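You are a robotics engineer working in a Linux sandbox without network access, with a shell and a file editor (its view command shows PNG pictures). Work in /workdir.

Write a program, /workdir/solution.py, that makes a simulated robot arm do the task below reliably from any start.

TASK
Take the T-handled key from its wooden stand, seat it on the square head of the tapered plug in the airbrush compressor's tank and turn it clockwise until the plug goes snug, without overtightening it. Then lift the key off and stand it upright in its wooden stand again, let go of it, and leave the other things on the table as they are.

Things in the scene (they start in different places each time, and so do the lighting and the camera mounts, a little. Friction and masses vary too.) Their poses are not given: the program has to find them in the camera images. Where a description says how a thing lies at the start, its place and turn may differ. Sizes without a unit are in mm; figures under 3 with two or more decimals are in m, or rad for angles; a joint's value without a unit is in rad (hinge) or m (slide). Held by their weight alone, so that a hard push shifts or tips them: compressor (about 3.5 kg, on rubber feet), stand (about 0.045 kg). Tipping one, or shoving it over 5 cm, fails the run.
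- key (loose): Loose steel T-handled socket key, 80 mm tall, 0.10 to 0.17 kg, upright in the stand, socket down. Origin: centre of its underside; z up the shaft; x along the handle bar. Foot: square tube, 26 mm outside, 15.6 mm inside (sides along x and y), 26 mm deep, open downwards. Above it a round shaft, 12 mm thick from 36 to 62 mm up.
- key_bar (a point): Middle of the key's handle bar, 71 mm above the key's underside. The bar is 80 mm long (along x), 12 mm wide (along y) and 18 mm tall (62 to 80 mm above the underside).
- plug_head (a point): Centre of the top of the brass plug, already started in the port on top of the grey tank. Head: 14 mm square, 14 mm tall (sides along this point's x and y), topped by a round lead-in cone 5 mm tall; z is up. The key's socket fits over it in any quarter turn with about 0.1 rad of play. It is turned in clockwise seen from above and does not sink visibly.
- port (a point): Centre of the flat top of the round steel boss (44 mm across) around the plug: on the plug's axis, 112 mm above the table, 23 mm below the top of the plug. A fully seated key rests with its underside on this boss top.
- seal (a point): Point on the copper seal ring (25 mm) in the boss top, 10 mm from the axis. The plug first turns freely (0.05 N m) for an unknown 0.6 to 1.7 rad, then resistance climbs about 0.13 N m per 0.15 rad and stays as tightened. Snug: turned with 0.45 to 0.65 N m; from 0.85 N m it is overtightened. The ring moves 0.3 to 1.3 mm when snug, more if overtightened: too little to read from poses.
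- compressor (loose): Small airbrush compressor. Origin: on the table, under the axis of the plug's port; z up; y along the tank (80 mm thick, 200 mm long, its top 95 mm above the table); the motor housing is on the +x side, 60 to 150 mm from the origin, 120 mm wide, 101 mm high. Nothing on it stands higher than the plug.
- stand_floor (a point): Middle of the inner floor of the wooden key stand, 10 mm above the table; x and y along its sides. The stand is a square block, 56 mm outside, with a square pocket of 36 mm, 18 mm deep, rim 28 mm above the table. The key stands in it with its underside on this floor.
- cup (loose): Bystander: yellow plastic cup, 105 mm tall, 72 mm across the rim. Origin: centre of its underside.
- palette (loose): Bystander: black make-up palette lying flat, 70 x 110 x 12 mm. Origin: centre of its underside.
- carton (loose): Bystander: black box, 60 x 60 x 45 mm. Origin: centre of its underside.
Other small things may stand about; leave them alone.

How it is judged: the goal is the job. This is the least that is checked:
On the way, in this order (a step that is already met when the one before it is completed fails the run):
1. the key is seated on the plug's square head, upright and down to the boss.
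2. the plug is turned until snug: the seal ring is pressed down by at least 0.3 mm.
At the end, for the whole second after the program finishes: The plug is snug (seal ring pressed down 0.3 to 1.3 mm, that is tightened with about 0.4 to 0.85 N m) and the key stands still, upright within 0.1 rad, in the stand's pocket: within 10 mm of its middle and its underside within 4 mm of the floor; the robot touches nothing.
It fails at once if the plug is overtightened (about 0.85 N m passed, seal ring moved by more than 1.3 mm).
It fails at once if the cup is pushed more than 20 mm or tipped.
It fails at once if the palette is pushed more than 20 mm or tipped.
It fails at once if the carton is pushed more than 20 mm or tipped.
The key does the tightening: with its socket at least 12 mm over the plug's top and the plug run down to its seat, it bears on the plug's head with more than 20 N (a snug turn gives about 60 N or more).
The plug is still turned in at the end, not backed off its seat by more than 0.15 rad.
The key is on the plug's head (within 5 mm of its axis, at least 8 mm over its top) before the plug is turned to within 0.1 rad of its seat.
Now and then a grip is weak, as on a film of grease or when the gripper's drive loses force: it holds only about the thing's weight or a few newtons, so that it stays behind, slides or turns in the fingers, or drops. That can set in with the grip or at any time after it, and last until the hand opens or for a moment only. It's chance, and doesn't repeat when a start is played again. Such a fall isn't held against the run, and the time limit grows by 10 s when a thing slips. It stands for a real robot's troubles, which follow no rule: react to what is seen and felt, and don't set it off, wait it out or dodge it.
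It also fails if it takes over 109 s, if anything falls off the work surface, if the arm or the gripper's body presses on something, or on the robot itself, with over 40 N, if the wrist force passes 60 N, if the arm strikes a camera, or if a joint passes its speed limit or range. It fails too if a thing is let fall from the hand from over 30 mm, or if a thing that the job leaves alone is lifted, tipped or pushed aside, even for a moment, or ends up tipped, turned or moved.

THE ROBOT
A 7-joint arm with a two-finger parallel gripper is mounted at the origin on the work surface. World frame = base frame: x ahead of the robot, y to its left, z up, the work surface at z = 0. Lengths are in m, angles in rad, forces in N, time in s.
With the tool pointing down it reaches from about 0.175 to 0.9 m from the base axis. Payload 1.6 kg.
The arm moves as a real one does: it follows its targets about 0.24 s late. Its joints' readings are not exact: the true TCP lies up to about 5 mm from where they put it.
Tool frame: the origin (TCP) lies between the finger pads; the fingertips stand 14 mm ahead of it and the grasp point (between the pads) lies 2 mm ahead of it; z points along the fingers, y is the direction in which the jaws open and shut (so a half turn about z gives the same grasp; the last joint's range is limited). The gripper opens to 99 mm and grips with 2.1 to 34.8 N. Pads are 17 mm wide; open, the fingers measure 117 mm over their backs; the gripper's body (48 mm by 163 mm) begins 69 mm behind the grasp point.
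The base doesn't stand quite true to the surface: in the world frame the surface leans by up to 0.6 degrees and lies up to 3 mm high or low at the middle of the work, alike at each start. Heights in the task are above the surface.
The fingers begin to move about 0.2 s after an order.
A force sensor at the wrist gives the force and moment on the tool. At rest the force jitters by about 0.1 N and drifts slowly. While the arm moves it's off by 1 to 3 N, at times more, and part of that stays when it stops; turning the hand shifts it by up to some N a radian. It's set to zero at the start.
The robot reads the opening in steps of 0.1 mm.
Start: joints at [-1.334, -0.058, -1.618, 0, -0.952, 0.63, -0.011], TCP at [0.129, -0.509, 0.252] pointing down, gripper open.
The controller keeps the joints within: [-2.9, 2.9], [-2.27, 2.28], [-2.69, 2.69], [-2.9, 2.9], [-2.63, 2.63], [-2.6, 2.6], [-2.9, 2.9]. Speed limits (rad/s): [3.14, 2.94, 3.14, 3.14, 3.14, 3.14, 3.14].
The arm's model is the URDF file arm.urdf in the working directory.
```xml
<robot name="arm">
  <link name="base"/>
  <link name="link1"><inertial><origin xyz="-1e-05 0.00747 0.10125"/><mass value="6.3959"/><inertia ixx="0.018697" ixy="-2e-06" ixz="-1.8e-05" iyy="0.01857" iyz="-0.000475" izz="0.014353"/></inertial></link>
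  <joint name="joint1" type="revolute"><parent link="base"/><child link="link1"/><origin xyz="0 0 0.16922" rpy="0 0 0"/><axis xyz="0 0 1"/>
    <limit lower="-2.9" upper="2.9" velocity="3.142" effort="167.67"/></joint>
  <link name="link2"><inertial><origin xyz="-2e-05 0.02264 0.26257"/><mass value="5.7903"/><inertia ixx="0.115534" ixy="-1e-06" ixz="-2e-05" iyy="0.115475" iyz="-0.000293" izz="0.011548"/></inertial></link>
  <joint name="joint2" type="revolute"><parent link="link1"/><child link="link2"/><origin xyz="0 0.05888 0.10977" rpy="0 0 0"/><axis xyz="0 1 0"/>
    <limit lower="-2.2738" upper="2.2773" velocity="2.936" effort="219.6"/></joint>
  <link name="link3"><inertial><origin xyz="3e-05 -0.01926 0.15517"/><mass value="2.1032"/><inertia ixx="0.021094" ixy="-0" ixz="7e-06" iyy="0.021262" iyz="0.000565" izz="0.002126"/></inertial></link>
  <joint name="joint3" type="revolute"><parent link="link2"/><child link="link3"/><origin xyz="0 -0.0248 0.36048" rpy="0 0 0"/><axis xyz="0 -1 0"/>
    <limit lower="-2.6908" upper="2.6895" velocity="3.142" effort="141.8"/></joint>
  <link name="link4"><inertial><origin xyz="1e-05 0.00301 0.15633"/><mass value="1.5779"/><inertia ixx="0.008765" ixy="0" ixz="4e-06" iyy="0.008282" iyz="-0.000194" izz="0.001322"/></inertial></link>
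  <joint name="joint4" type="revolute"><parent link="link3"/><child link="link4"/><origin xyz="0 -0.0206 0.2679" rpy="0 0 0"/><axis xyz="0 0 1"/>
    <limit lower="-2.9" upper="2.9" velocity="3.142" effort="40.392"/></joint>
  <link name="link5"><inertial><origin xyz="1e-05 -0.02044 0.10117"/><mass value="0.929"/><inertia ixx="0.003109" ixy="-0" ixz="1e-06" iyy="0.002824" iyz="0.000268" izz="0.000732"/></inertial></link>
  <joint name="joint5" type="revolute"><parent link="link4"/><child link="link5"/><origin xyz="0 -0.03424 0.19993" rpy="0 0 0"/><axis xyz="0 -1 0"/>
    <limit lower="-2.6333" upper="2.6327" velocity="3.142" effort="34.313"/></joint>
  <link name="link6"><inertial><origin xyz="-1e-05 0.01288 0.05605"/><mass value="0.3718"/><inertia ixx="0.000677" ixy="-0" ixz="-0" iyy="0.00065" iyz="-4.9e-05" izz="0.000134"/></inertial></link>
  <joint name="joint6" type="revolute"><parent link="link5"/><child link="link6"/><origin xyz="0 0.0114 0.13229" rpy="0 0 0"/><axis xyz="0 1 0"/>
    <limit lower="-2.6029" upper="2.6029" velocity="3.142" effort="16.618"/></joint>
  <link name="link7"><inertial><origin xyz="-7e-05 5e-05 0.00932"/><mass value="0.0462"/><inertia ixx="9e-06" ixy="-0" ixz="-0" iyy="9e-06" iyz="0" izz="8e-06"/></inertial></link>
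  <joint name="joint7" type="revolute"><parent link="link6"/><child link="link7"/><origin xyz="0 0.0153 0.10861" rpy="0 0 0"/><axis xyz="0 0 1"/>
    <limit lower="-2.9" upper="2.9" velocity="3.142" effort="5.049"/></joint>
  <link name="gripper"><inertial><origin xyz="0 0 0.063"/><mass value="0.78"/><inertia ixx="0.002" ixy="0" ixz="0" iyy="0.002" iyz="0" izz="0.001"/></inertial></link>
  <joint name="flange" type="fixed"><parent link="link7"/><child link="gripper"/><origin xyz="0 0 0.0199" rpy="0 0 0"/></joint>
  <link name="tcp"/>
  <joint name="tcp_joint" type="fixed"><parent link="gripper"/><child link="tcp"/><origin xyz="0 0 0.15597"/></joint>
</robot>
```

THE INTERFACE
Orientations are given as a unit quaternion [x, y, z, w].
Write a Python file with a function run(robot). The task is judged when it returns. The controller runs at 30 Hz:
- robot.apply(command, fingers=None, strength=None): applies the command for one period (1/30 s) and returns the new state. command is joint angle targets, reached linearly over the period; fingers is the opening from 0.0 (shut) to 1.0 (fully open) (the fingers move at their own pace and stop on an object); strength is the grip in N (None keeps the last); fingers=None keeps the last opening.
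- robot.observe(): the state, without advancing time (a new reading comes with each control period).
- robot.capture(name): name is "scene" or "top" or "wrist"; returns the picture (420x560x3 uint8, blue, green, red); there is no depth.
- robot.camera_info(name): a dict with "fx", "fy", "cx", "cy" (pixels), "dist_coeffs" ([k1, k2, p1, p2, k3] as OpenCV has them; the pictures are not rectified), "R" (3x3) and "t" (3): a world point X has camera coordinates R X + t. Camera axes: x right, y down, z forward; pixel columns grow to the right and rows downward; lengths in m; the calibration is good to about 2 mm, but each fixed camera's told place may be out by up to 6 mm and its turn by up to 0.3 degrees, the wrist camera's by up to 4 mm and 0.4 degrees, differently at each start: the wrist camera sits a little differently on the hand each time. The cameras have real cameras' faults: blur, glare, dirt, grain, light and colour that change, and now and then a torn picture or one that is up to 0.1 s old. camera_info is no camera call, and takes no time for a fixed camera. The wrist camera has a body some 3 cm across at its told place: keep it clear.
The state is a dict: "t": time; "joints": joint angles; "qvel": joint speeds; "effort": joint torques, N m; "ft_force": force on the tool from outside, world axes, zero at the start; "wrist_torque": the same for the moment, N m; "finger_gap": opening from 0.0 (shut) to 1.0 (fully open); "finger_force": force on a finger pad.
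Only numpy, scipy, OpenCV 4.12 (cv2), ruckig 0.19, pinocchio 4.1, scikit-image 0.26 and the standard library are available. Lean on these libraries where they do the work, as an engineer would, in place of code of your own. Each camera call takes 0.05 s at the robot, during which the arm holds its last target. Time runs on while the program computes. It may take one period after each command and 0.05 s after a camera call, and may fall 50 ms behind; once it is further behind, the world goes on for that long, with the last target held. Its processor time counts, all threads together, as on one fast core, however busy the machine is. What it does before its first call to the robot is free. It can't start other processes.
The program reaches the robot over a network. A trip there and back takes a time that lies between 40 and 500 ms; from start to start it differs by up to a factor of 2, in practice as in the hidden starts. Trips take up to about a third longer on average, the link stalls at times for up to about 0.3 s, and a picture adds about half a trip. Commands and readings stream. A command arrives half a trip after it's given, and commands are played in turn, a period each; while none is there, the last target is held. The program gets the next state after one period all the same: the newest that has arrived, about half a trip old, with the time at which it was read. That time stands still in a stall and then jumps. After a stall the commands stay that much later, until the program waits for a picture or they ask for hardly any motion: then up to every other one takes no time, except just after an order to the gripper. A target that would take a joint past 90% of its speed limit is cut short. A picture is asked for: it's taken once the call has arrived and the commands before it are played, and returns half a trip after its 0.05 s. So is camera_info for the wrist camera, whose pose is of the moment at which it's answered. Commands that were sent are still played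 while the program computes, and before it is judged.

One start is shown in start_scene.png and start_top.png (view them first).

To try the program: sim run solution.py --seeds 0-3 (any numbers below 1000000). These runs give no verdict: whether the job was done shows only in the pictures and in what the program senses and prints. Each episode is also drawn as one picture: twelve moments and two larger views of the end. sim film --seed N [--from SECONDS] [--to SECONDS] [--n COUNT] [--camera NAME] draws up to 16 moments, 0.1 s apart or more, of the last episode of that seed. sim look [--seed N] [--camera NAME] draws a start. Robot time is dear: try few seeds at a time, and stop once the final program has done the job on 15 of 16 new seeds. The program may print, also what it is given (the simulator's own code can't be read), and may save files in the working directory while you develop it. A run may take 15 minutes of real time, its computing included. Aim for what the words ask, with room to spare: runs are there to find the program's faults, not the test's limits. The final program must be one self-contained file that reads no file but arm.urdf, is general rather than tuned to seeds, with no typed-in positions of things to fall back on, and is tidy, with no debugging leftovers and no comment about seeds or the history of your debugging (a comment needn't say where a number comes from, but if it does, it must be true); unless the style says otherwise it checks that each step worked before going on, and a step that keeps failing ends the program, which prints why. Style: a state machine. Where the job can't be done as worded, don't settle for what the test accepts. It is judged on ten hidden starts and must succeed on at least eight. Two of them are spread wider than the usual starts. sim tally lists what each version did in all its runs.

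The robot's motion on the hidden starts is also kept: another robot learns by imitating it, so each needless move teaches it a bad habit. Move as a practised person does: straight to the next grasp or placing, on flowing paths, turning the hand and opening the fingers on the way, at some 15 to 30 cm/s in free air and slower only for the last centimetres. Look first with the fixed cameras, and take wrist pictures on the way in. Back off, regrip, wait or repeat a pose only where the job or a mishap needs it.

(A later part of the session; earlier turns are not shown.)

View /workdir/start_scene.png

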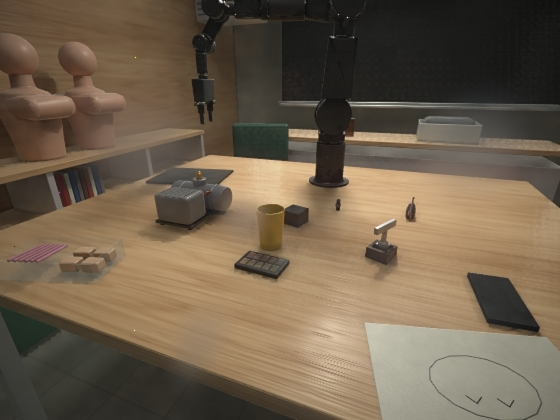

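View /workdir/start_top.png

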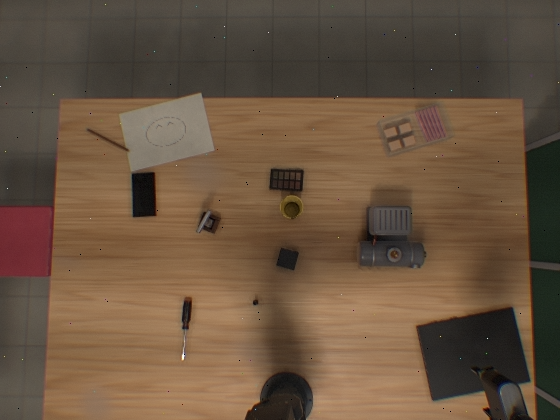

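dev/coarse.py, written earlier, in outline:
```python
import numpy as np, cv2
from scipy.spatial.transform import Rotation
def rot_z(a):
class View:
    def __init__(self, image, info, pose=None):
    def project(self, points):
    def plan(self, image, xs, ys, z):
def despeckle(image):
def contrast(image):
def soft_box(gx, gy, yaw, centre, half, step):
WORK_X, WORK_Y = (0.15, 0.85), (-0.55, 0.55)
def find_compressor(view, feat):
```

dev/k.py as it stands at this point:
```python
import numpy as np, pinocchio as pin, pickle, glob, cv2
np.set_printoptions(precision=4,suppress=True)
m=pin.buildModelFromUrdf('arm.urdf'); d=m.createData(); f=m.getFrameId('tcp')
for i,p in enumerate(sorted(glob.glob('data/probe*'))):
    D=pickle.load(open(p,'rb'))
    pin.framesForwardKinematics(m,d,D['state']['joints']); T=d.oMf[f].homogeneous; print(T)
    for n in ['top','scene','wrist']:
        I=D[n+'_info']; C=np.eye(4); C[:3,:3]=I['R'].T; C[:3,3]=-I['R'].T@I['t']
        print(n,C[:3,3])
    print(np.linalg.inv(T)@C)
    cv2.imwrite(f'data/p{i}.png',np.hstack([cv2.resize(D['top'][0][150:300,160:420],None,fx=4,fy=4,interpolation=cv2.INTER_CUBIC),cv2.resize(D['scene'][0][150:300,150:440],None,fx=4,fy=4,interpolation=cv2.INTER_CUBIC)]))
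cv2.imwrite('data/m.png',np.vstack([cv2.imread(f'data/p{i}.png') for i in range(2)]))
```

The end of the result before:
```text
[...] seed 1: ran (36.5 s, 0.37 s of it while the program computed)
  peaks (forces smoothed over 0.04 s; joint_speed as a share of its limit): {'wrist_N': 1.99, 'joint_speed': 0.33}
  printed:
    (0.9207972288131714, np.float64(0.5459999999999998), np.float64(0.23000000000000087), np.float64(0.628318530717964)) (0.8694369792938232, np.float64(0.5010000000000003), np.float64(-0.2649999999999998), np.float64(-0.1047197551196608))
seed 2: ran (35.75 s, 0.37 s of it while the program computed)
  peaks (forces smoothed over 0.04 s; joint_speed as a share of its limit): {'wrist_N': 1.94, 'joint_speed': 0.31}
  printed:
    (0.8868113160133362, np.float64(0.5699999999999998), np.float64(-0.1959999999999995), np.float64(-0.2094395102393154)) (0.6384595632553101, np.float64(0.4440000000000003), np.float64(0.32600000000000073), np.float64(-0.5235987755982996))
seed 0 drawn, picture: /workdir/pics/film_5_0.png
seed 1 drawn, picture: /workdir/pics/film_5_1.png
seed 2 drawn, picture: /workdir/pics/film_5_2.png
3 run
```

```bash
cd /workdir; ls data/d1*; python3 -c "
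import cv2,numpy as np,pickle,glob
for k,p in enumerate(sorted(glob.glob('data/d1_*'))):
  D=pickle.load(open(p,'rb')); ims=[x['im'] for x in D['pics']][:12]
  cv2.imwrite(f'data/m{k}.png',np.vstack([np.hstack(ims[i*4:i*4+4]) for i in range(3)]))"
```

View /workdir/data/m1.png

```text
data/d1_444_569.pkl
data/d1_501_545.pkl
data/d1_504_521.pkl
```

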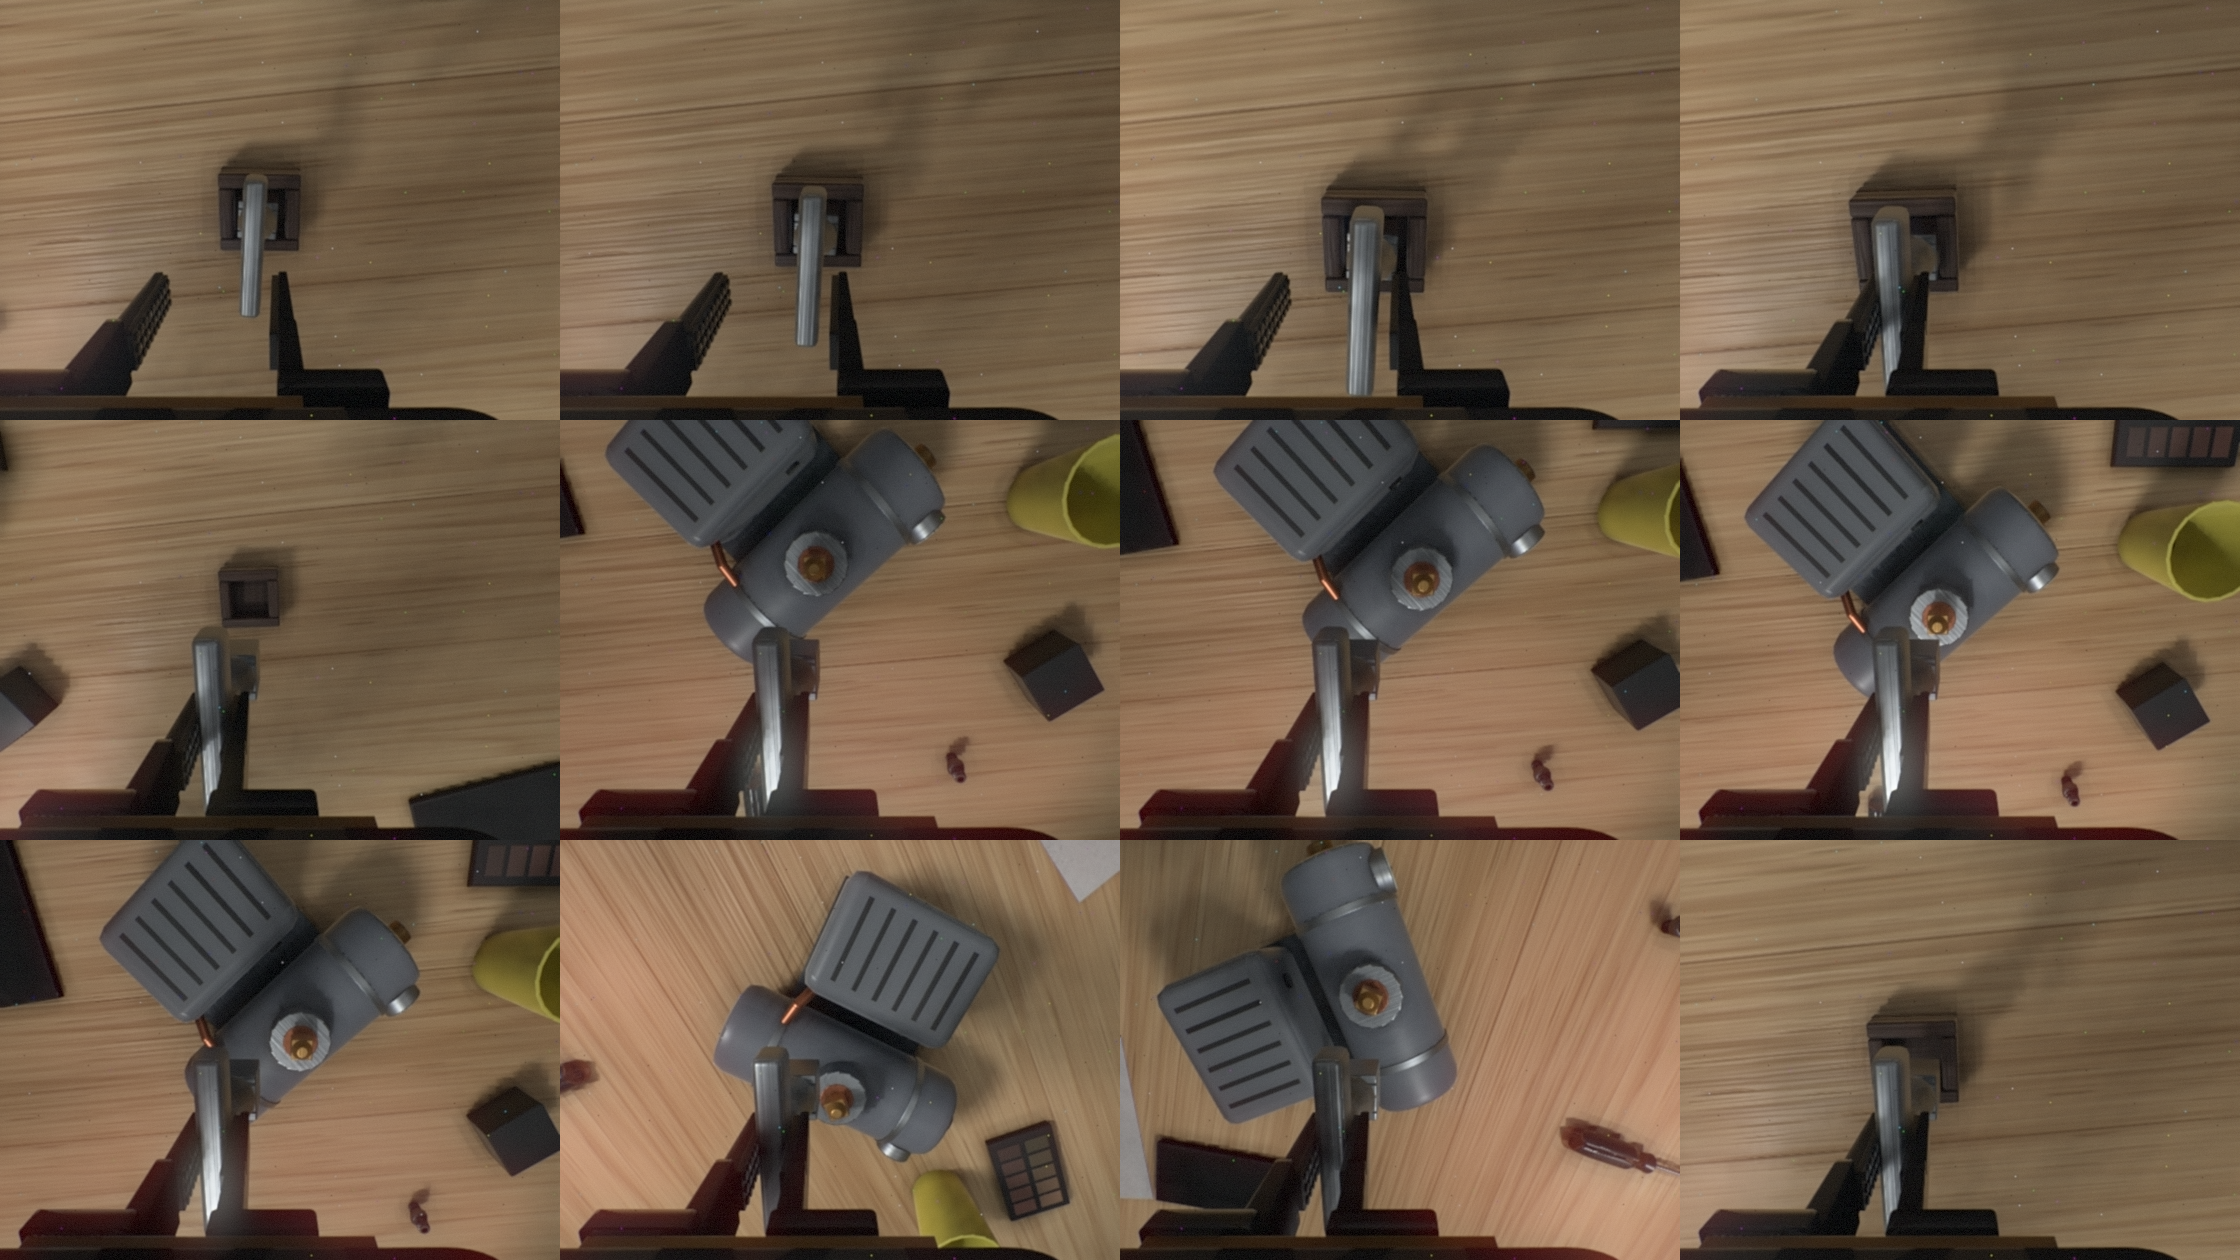

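```bash
cd /workdir; cat > dev/z.py <<'E'
import sys; sys.path.insert(0,'dev')
from coarse import *
import pickle,glob
rows=[];rows2=[]
for k,p in enumerate(sorted(glob.glob('data/d1_*'))):
  D=pickle.load(open(p,'rb')); I=D['winfo']; C=np.eye(4); C[:3,:3]=I['R'].T; C[:3,3]=-I['R'].T@I['t']; M=np.linalg.inv(D['T0'])@C
  row=[]
  for x in [D['pics'][i] for i in (5,7,8,9,10)]:
    v=View(x['im'],I,x['T']@M); u=v.project(np.array([D['c'][1],D['c'][2],0.12])).astype(int)
    row.append(cv2.resize(x['im'][u[1]-50:u[1]+50,u[0]-50:u[0]+50],(440,440),interpolation=cv2.INTER_CUBIC))
  rows.append(np.hstack(row))
  rows2.append(np.hstack([cv2.resize(D['pics'][i]['im'][150:360,170:320],None,fx=3,fy=3,interpolation=cv2.INTER_CUBIC) for i in (0,1,4,5,9)]))
cv2.imwrite('data/m0.png',np.vstack(rows));cv2.imwrite('data/m1.png',np.vstack(rows2))
E
python3 dev/z.py
```

View /workdir/data/m0.png

View /workdir/data/m1.png

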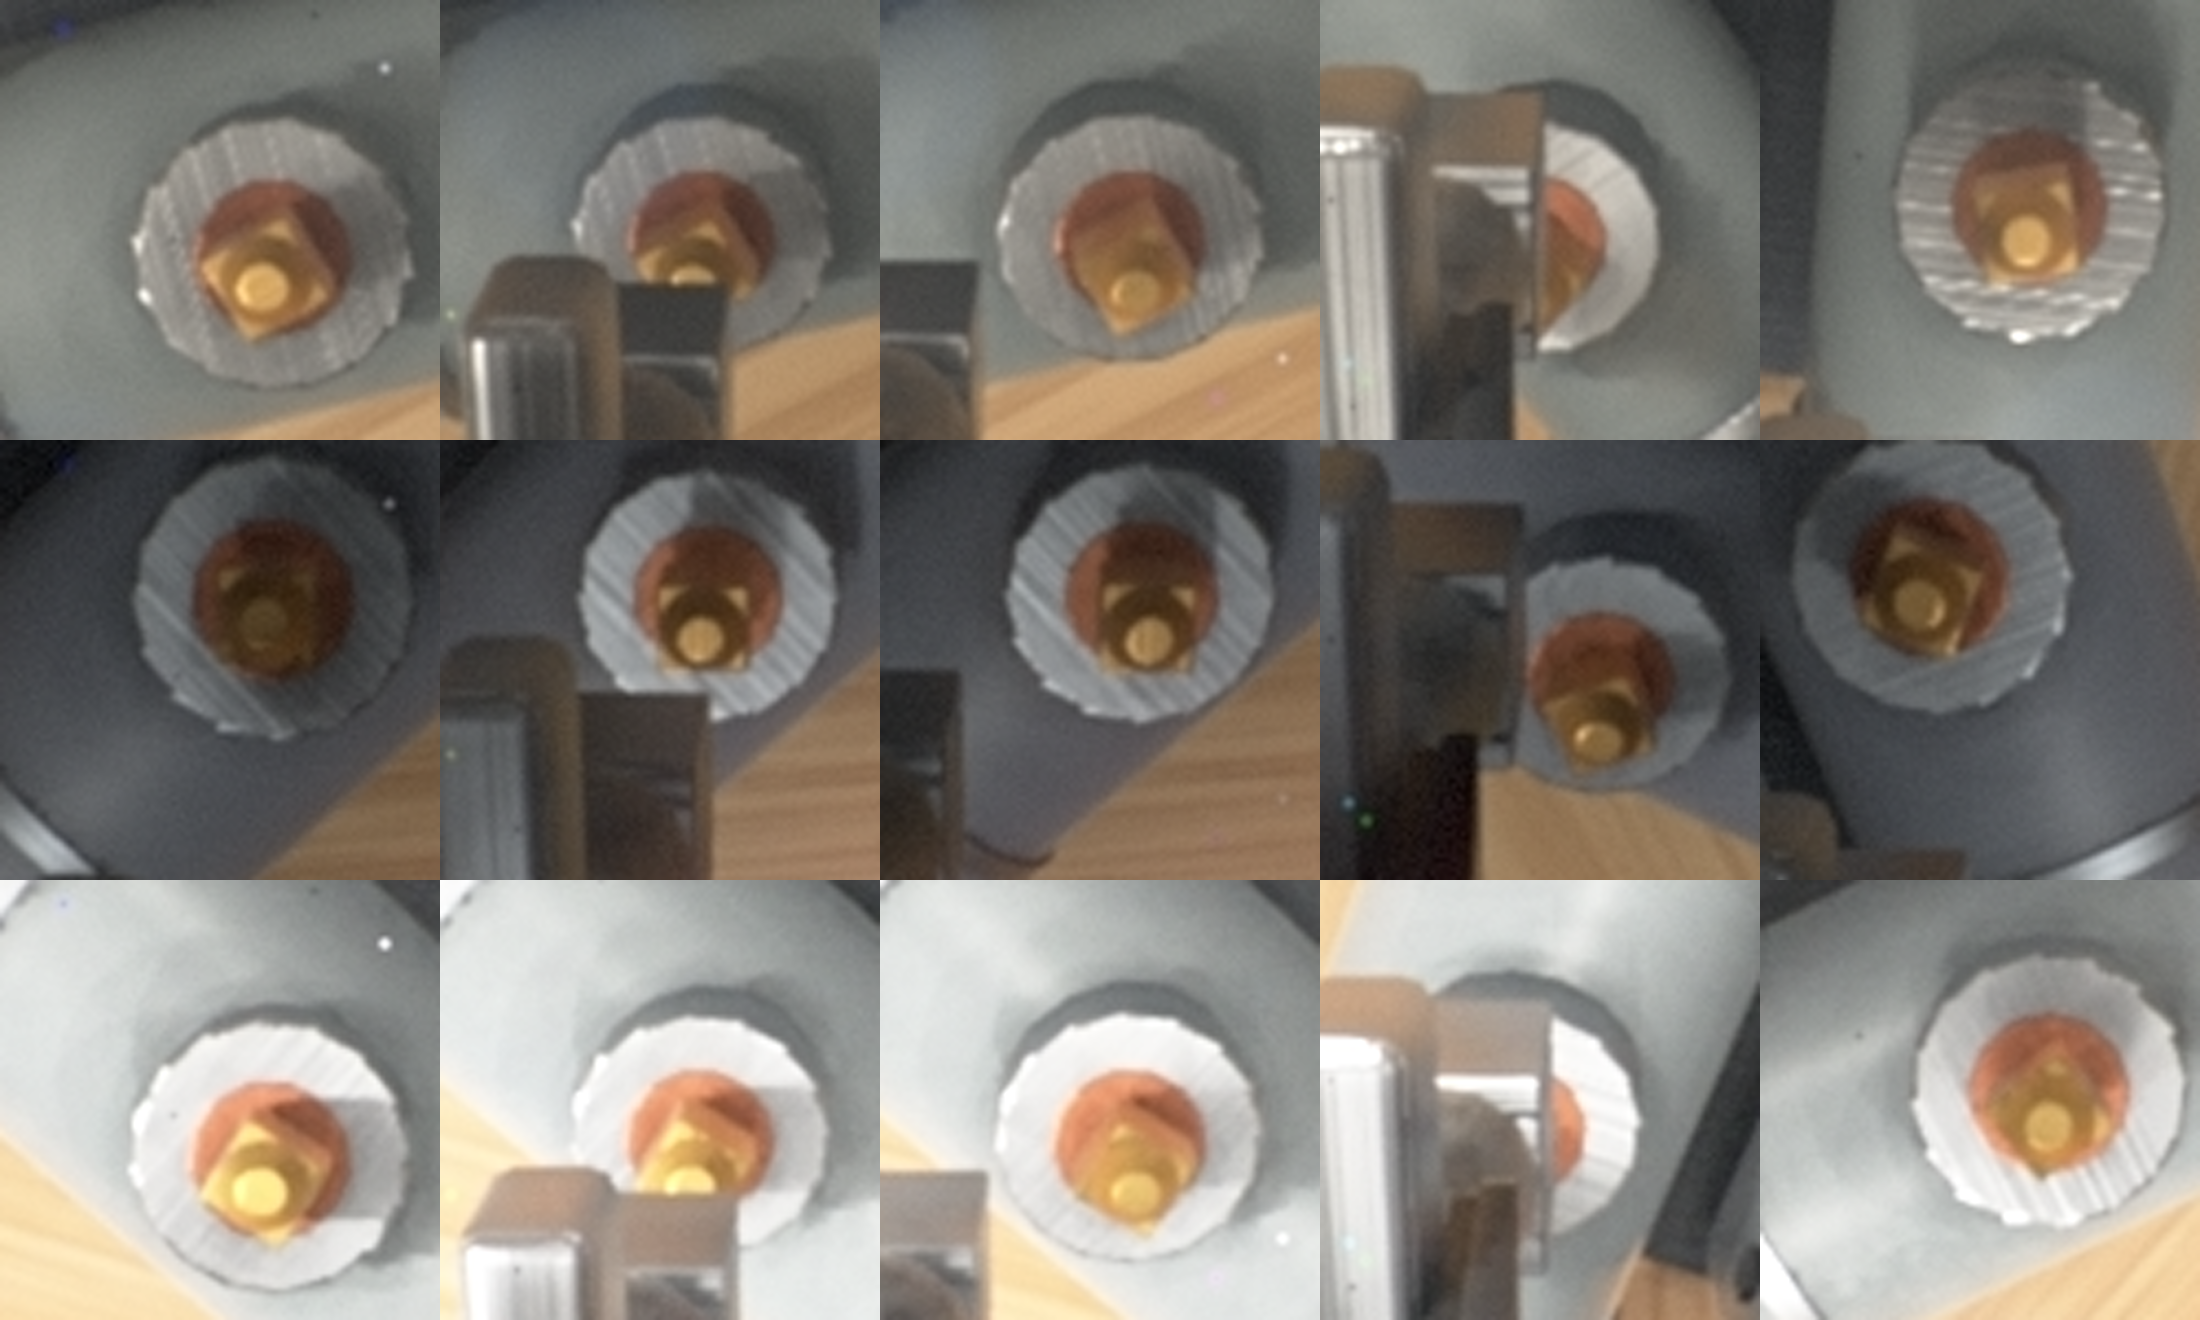

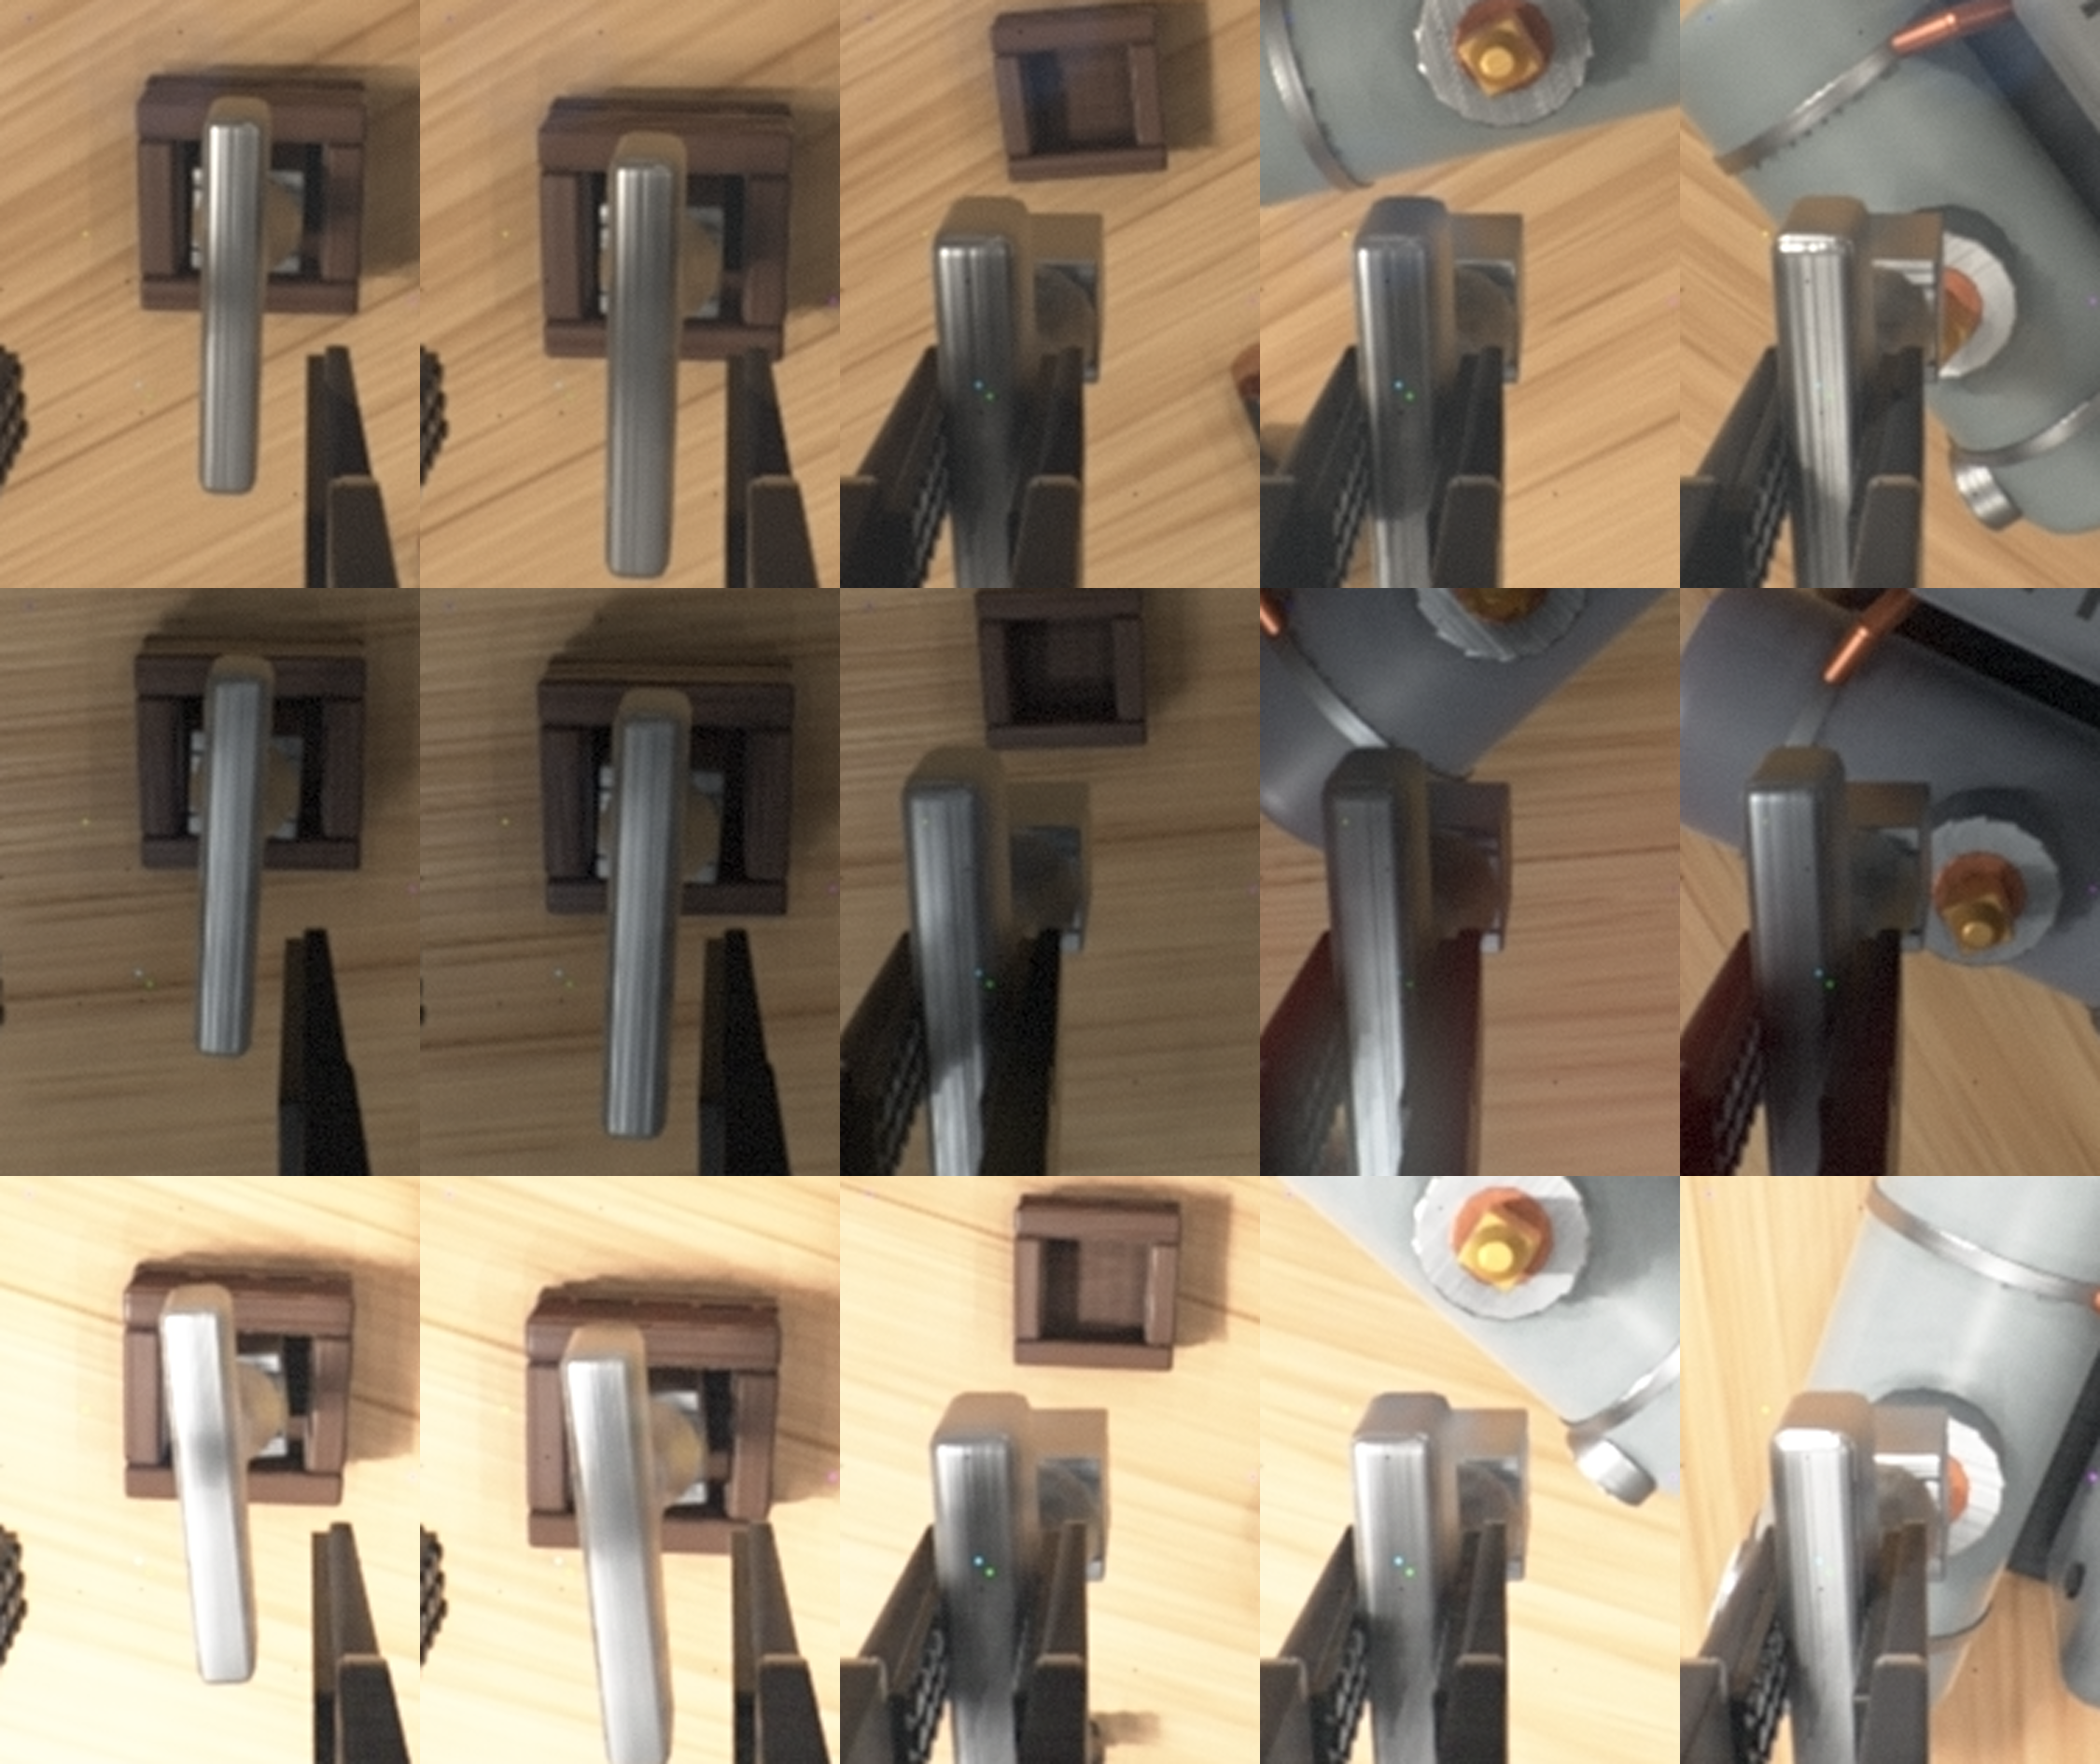

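```bash
cd /workdir; cat > dev/plot.py <<'E'
import numpy as np, cv2
COL=[(0,0,220),(0,150,0),(220,0,0),(0,0,0),(200,0,200),(0,170,200),(150,150,0)]
def plot(t, panels, path, tags=None, W=1800, H=170):
    out=[]
    for name,Y in panels:
        Y=np.asarray(Y,float).reshape(len(t),-1); im=np.full((H,W,3),255,np.uint8); lo,hi=np.nanmin(Y),np.nanmax(Y); hi+=1e-9
        X=(60+(t-t[0])/(t[-1]-t[0])*(W-70)).astype(int)
        for s in range(int(t[0])+1,int(t[-1])+1):
            x=int(60+(s-t[0])/(t[-1]-t[0])*(W-70)); cv2.line(im,(x,0),(x,H),(230,230,230)); cv2.putText(im,str(s),(x,H-2),0,0.35,(90,90,90))
        if lo<0<hi: y=int(H-12-(0-lo)/(hi-lo)*(H-24)); cv2.line(im,(60,y),(W,y),(190,190,190))
        if tags is not None:
            for i in range(len(t)):
                if i==0 or tags[i]!=tags[i-1]:
                    cv2.line(im,(X[i],0),(X[i],H),(160,200,255))
                    if not out: cv2.putText(im,tags[i],(X[i],22+12*(i%4)),0,0.4,(0,90,200))
        for k in range(Y.shape[1]):
            cv2.polylines(im,[np.c_[X,(H-12-(Y[:,k]-lo)/(hi-lo)*(H-24)).astype(int)]],False,COL[k%7],1,cv2.LINE_AA)
        cv2.putText(im,'%.3g'%hi,(0,14),0,0.45,(0,0,0));cv2.putText(im,'%.3g'%lo,(0,H-10),0,0.45,(0,0,0));cv2.putText(im,name,(0,H//2),0,0.45,(0,0,0))
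        cv2.line(im,(0,H-1),(W,H-1),(0,0,0)); out.append(im)
    cv2.imwrite(path,np.vstack(out))
def plotlog(L,path,t0=0,t1=1e9):
    L=[l for l in L if t0<=l['t']<=t1]
    g=lambda k:np.array([l[k] for l in L]); t=g('t'); T=g('tcp'); G=g('goal')
    yaw=np.unwrap(np.arctan2(-T[:,0,1],T[:,1,1])); P=T[:,:3,3]
    plot(t,[('xy mm',np.c_[P[:,:2]-P[-1,:2],G[:,:2]-P[-1,:2]]*1000),('z',np.c_[P[:,2],G[:,2]]*1000),('yaw',np.c_[yaw,G[:,3]]),('err',np.clip((P-G[:,:3])*1000,-3,3)),('F',g('ft_force')),('Mxy',g('wrist_torque')[:,:2]),('Mz,e7',np.c_[g('wrist_torque')[:,2],g('effort')[:,6]]),('gap',np.minimum(g('finger_gap')*99,20)),('ff',g('finger_force'))],path,[l['tag'] for l in L])
if __name__=='__main__':
    import sys,pickle
    plotlog(pickle.load(open(sys.argv[1],'rb'))['log'],'data/m.png',*map(float,sys.argv[2:]))
E
python3 dev/plot.py data/d1_501_545.pkl; cp data/m.png data/m0.png;  python3 dev/plot.py data/d1_444_569.pkl
```

View /workdir/data/m0.png

View /workdir/data/m.png

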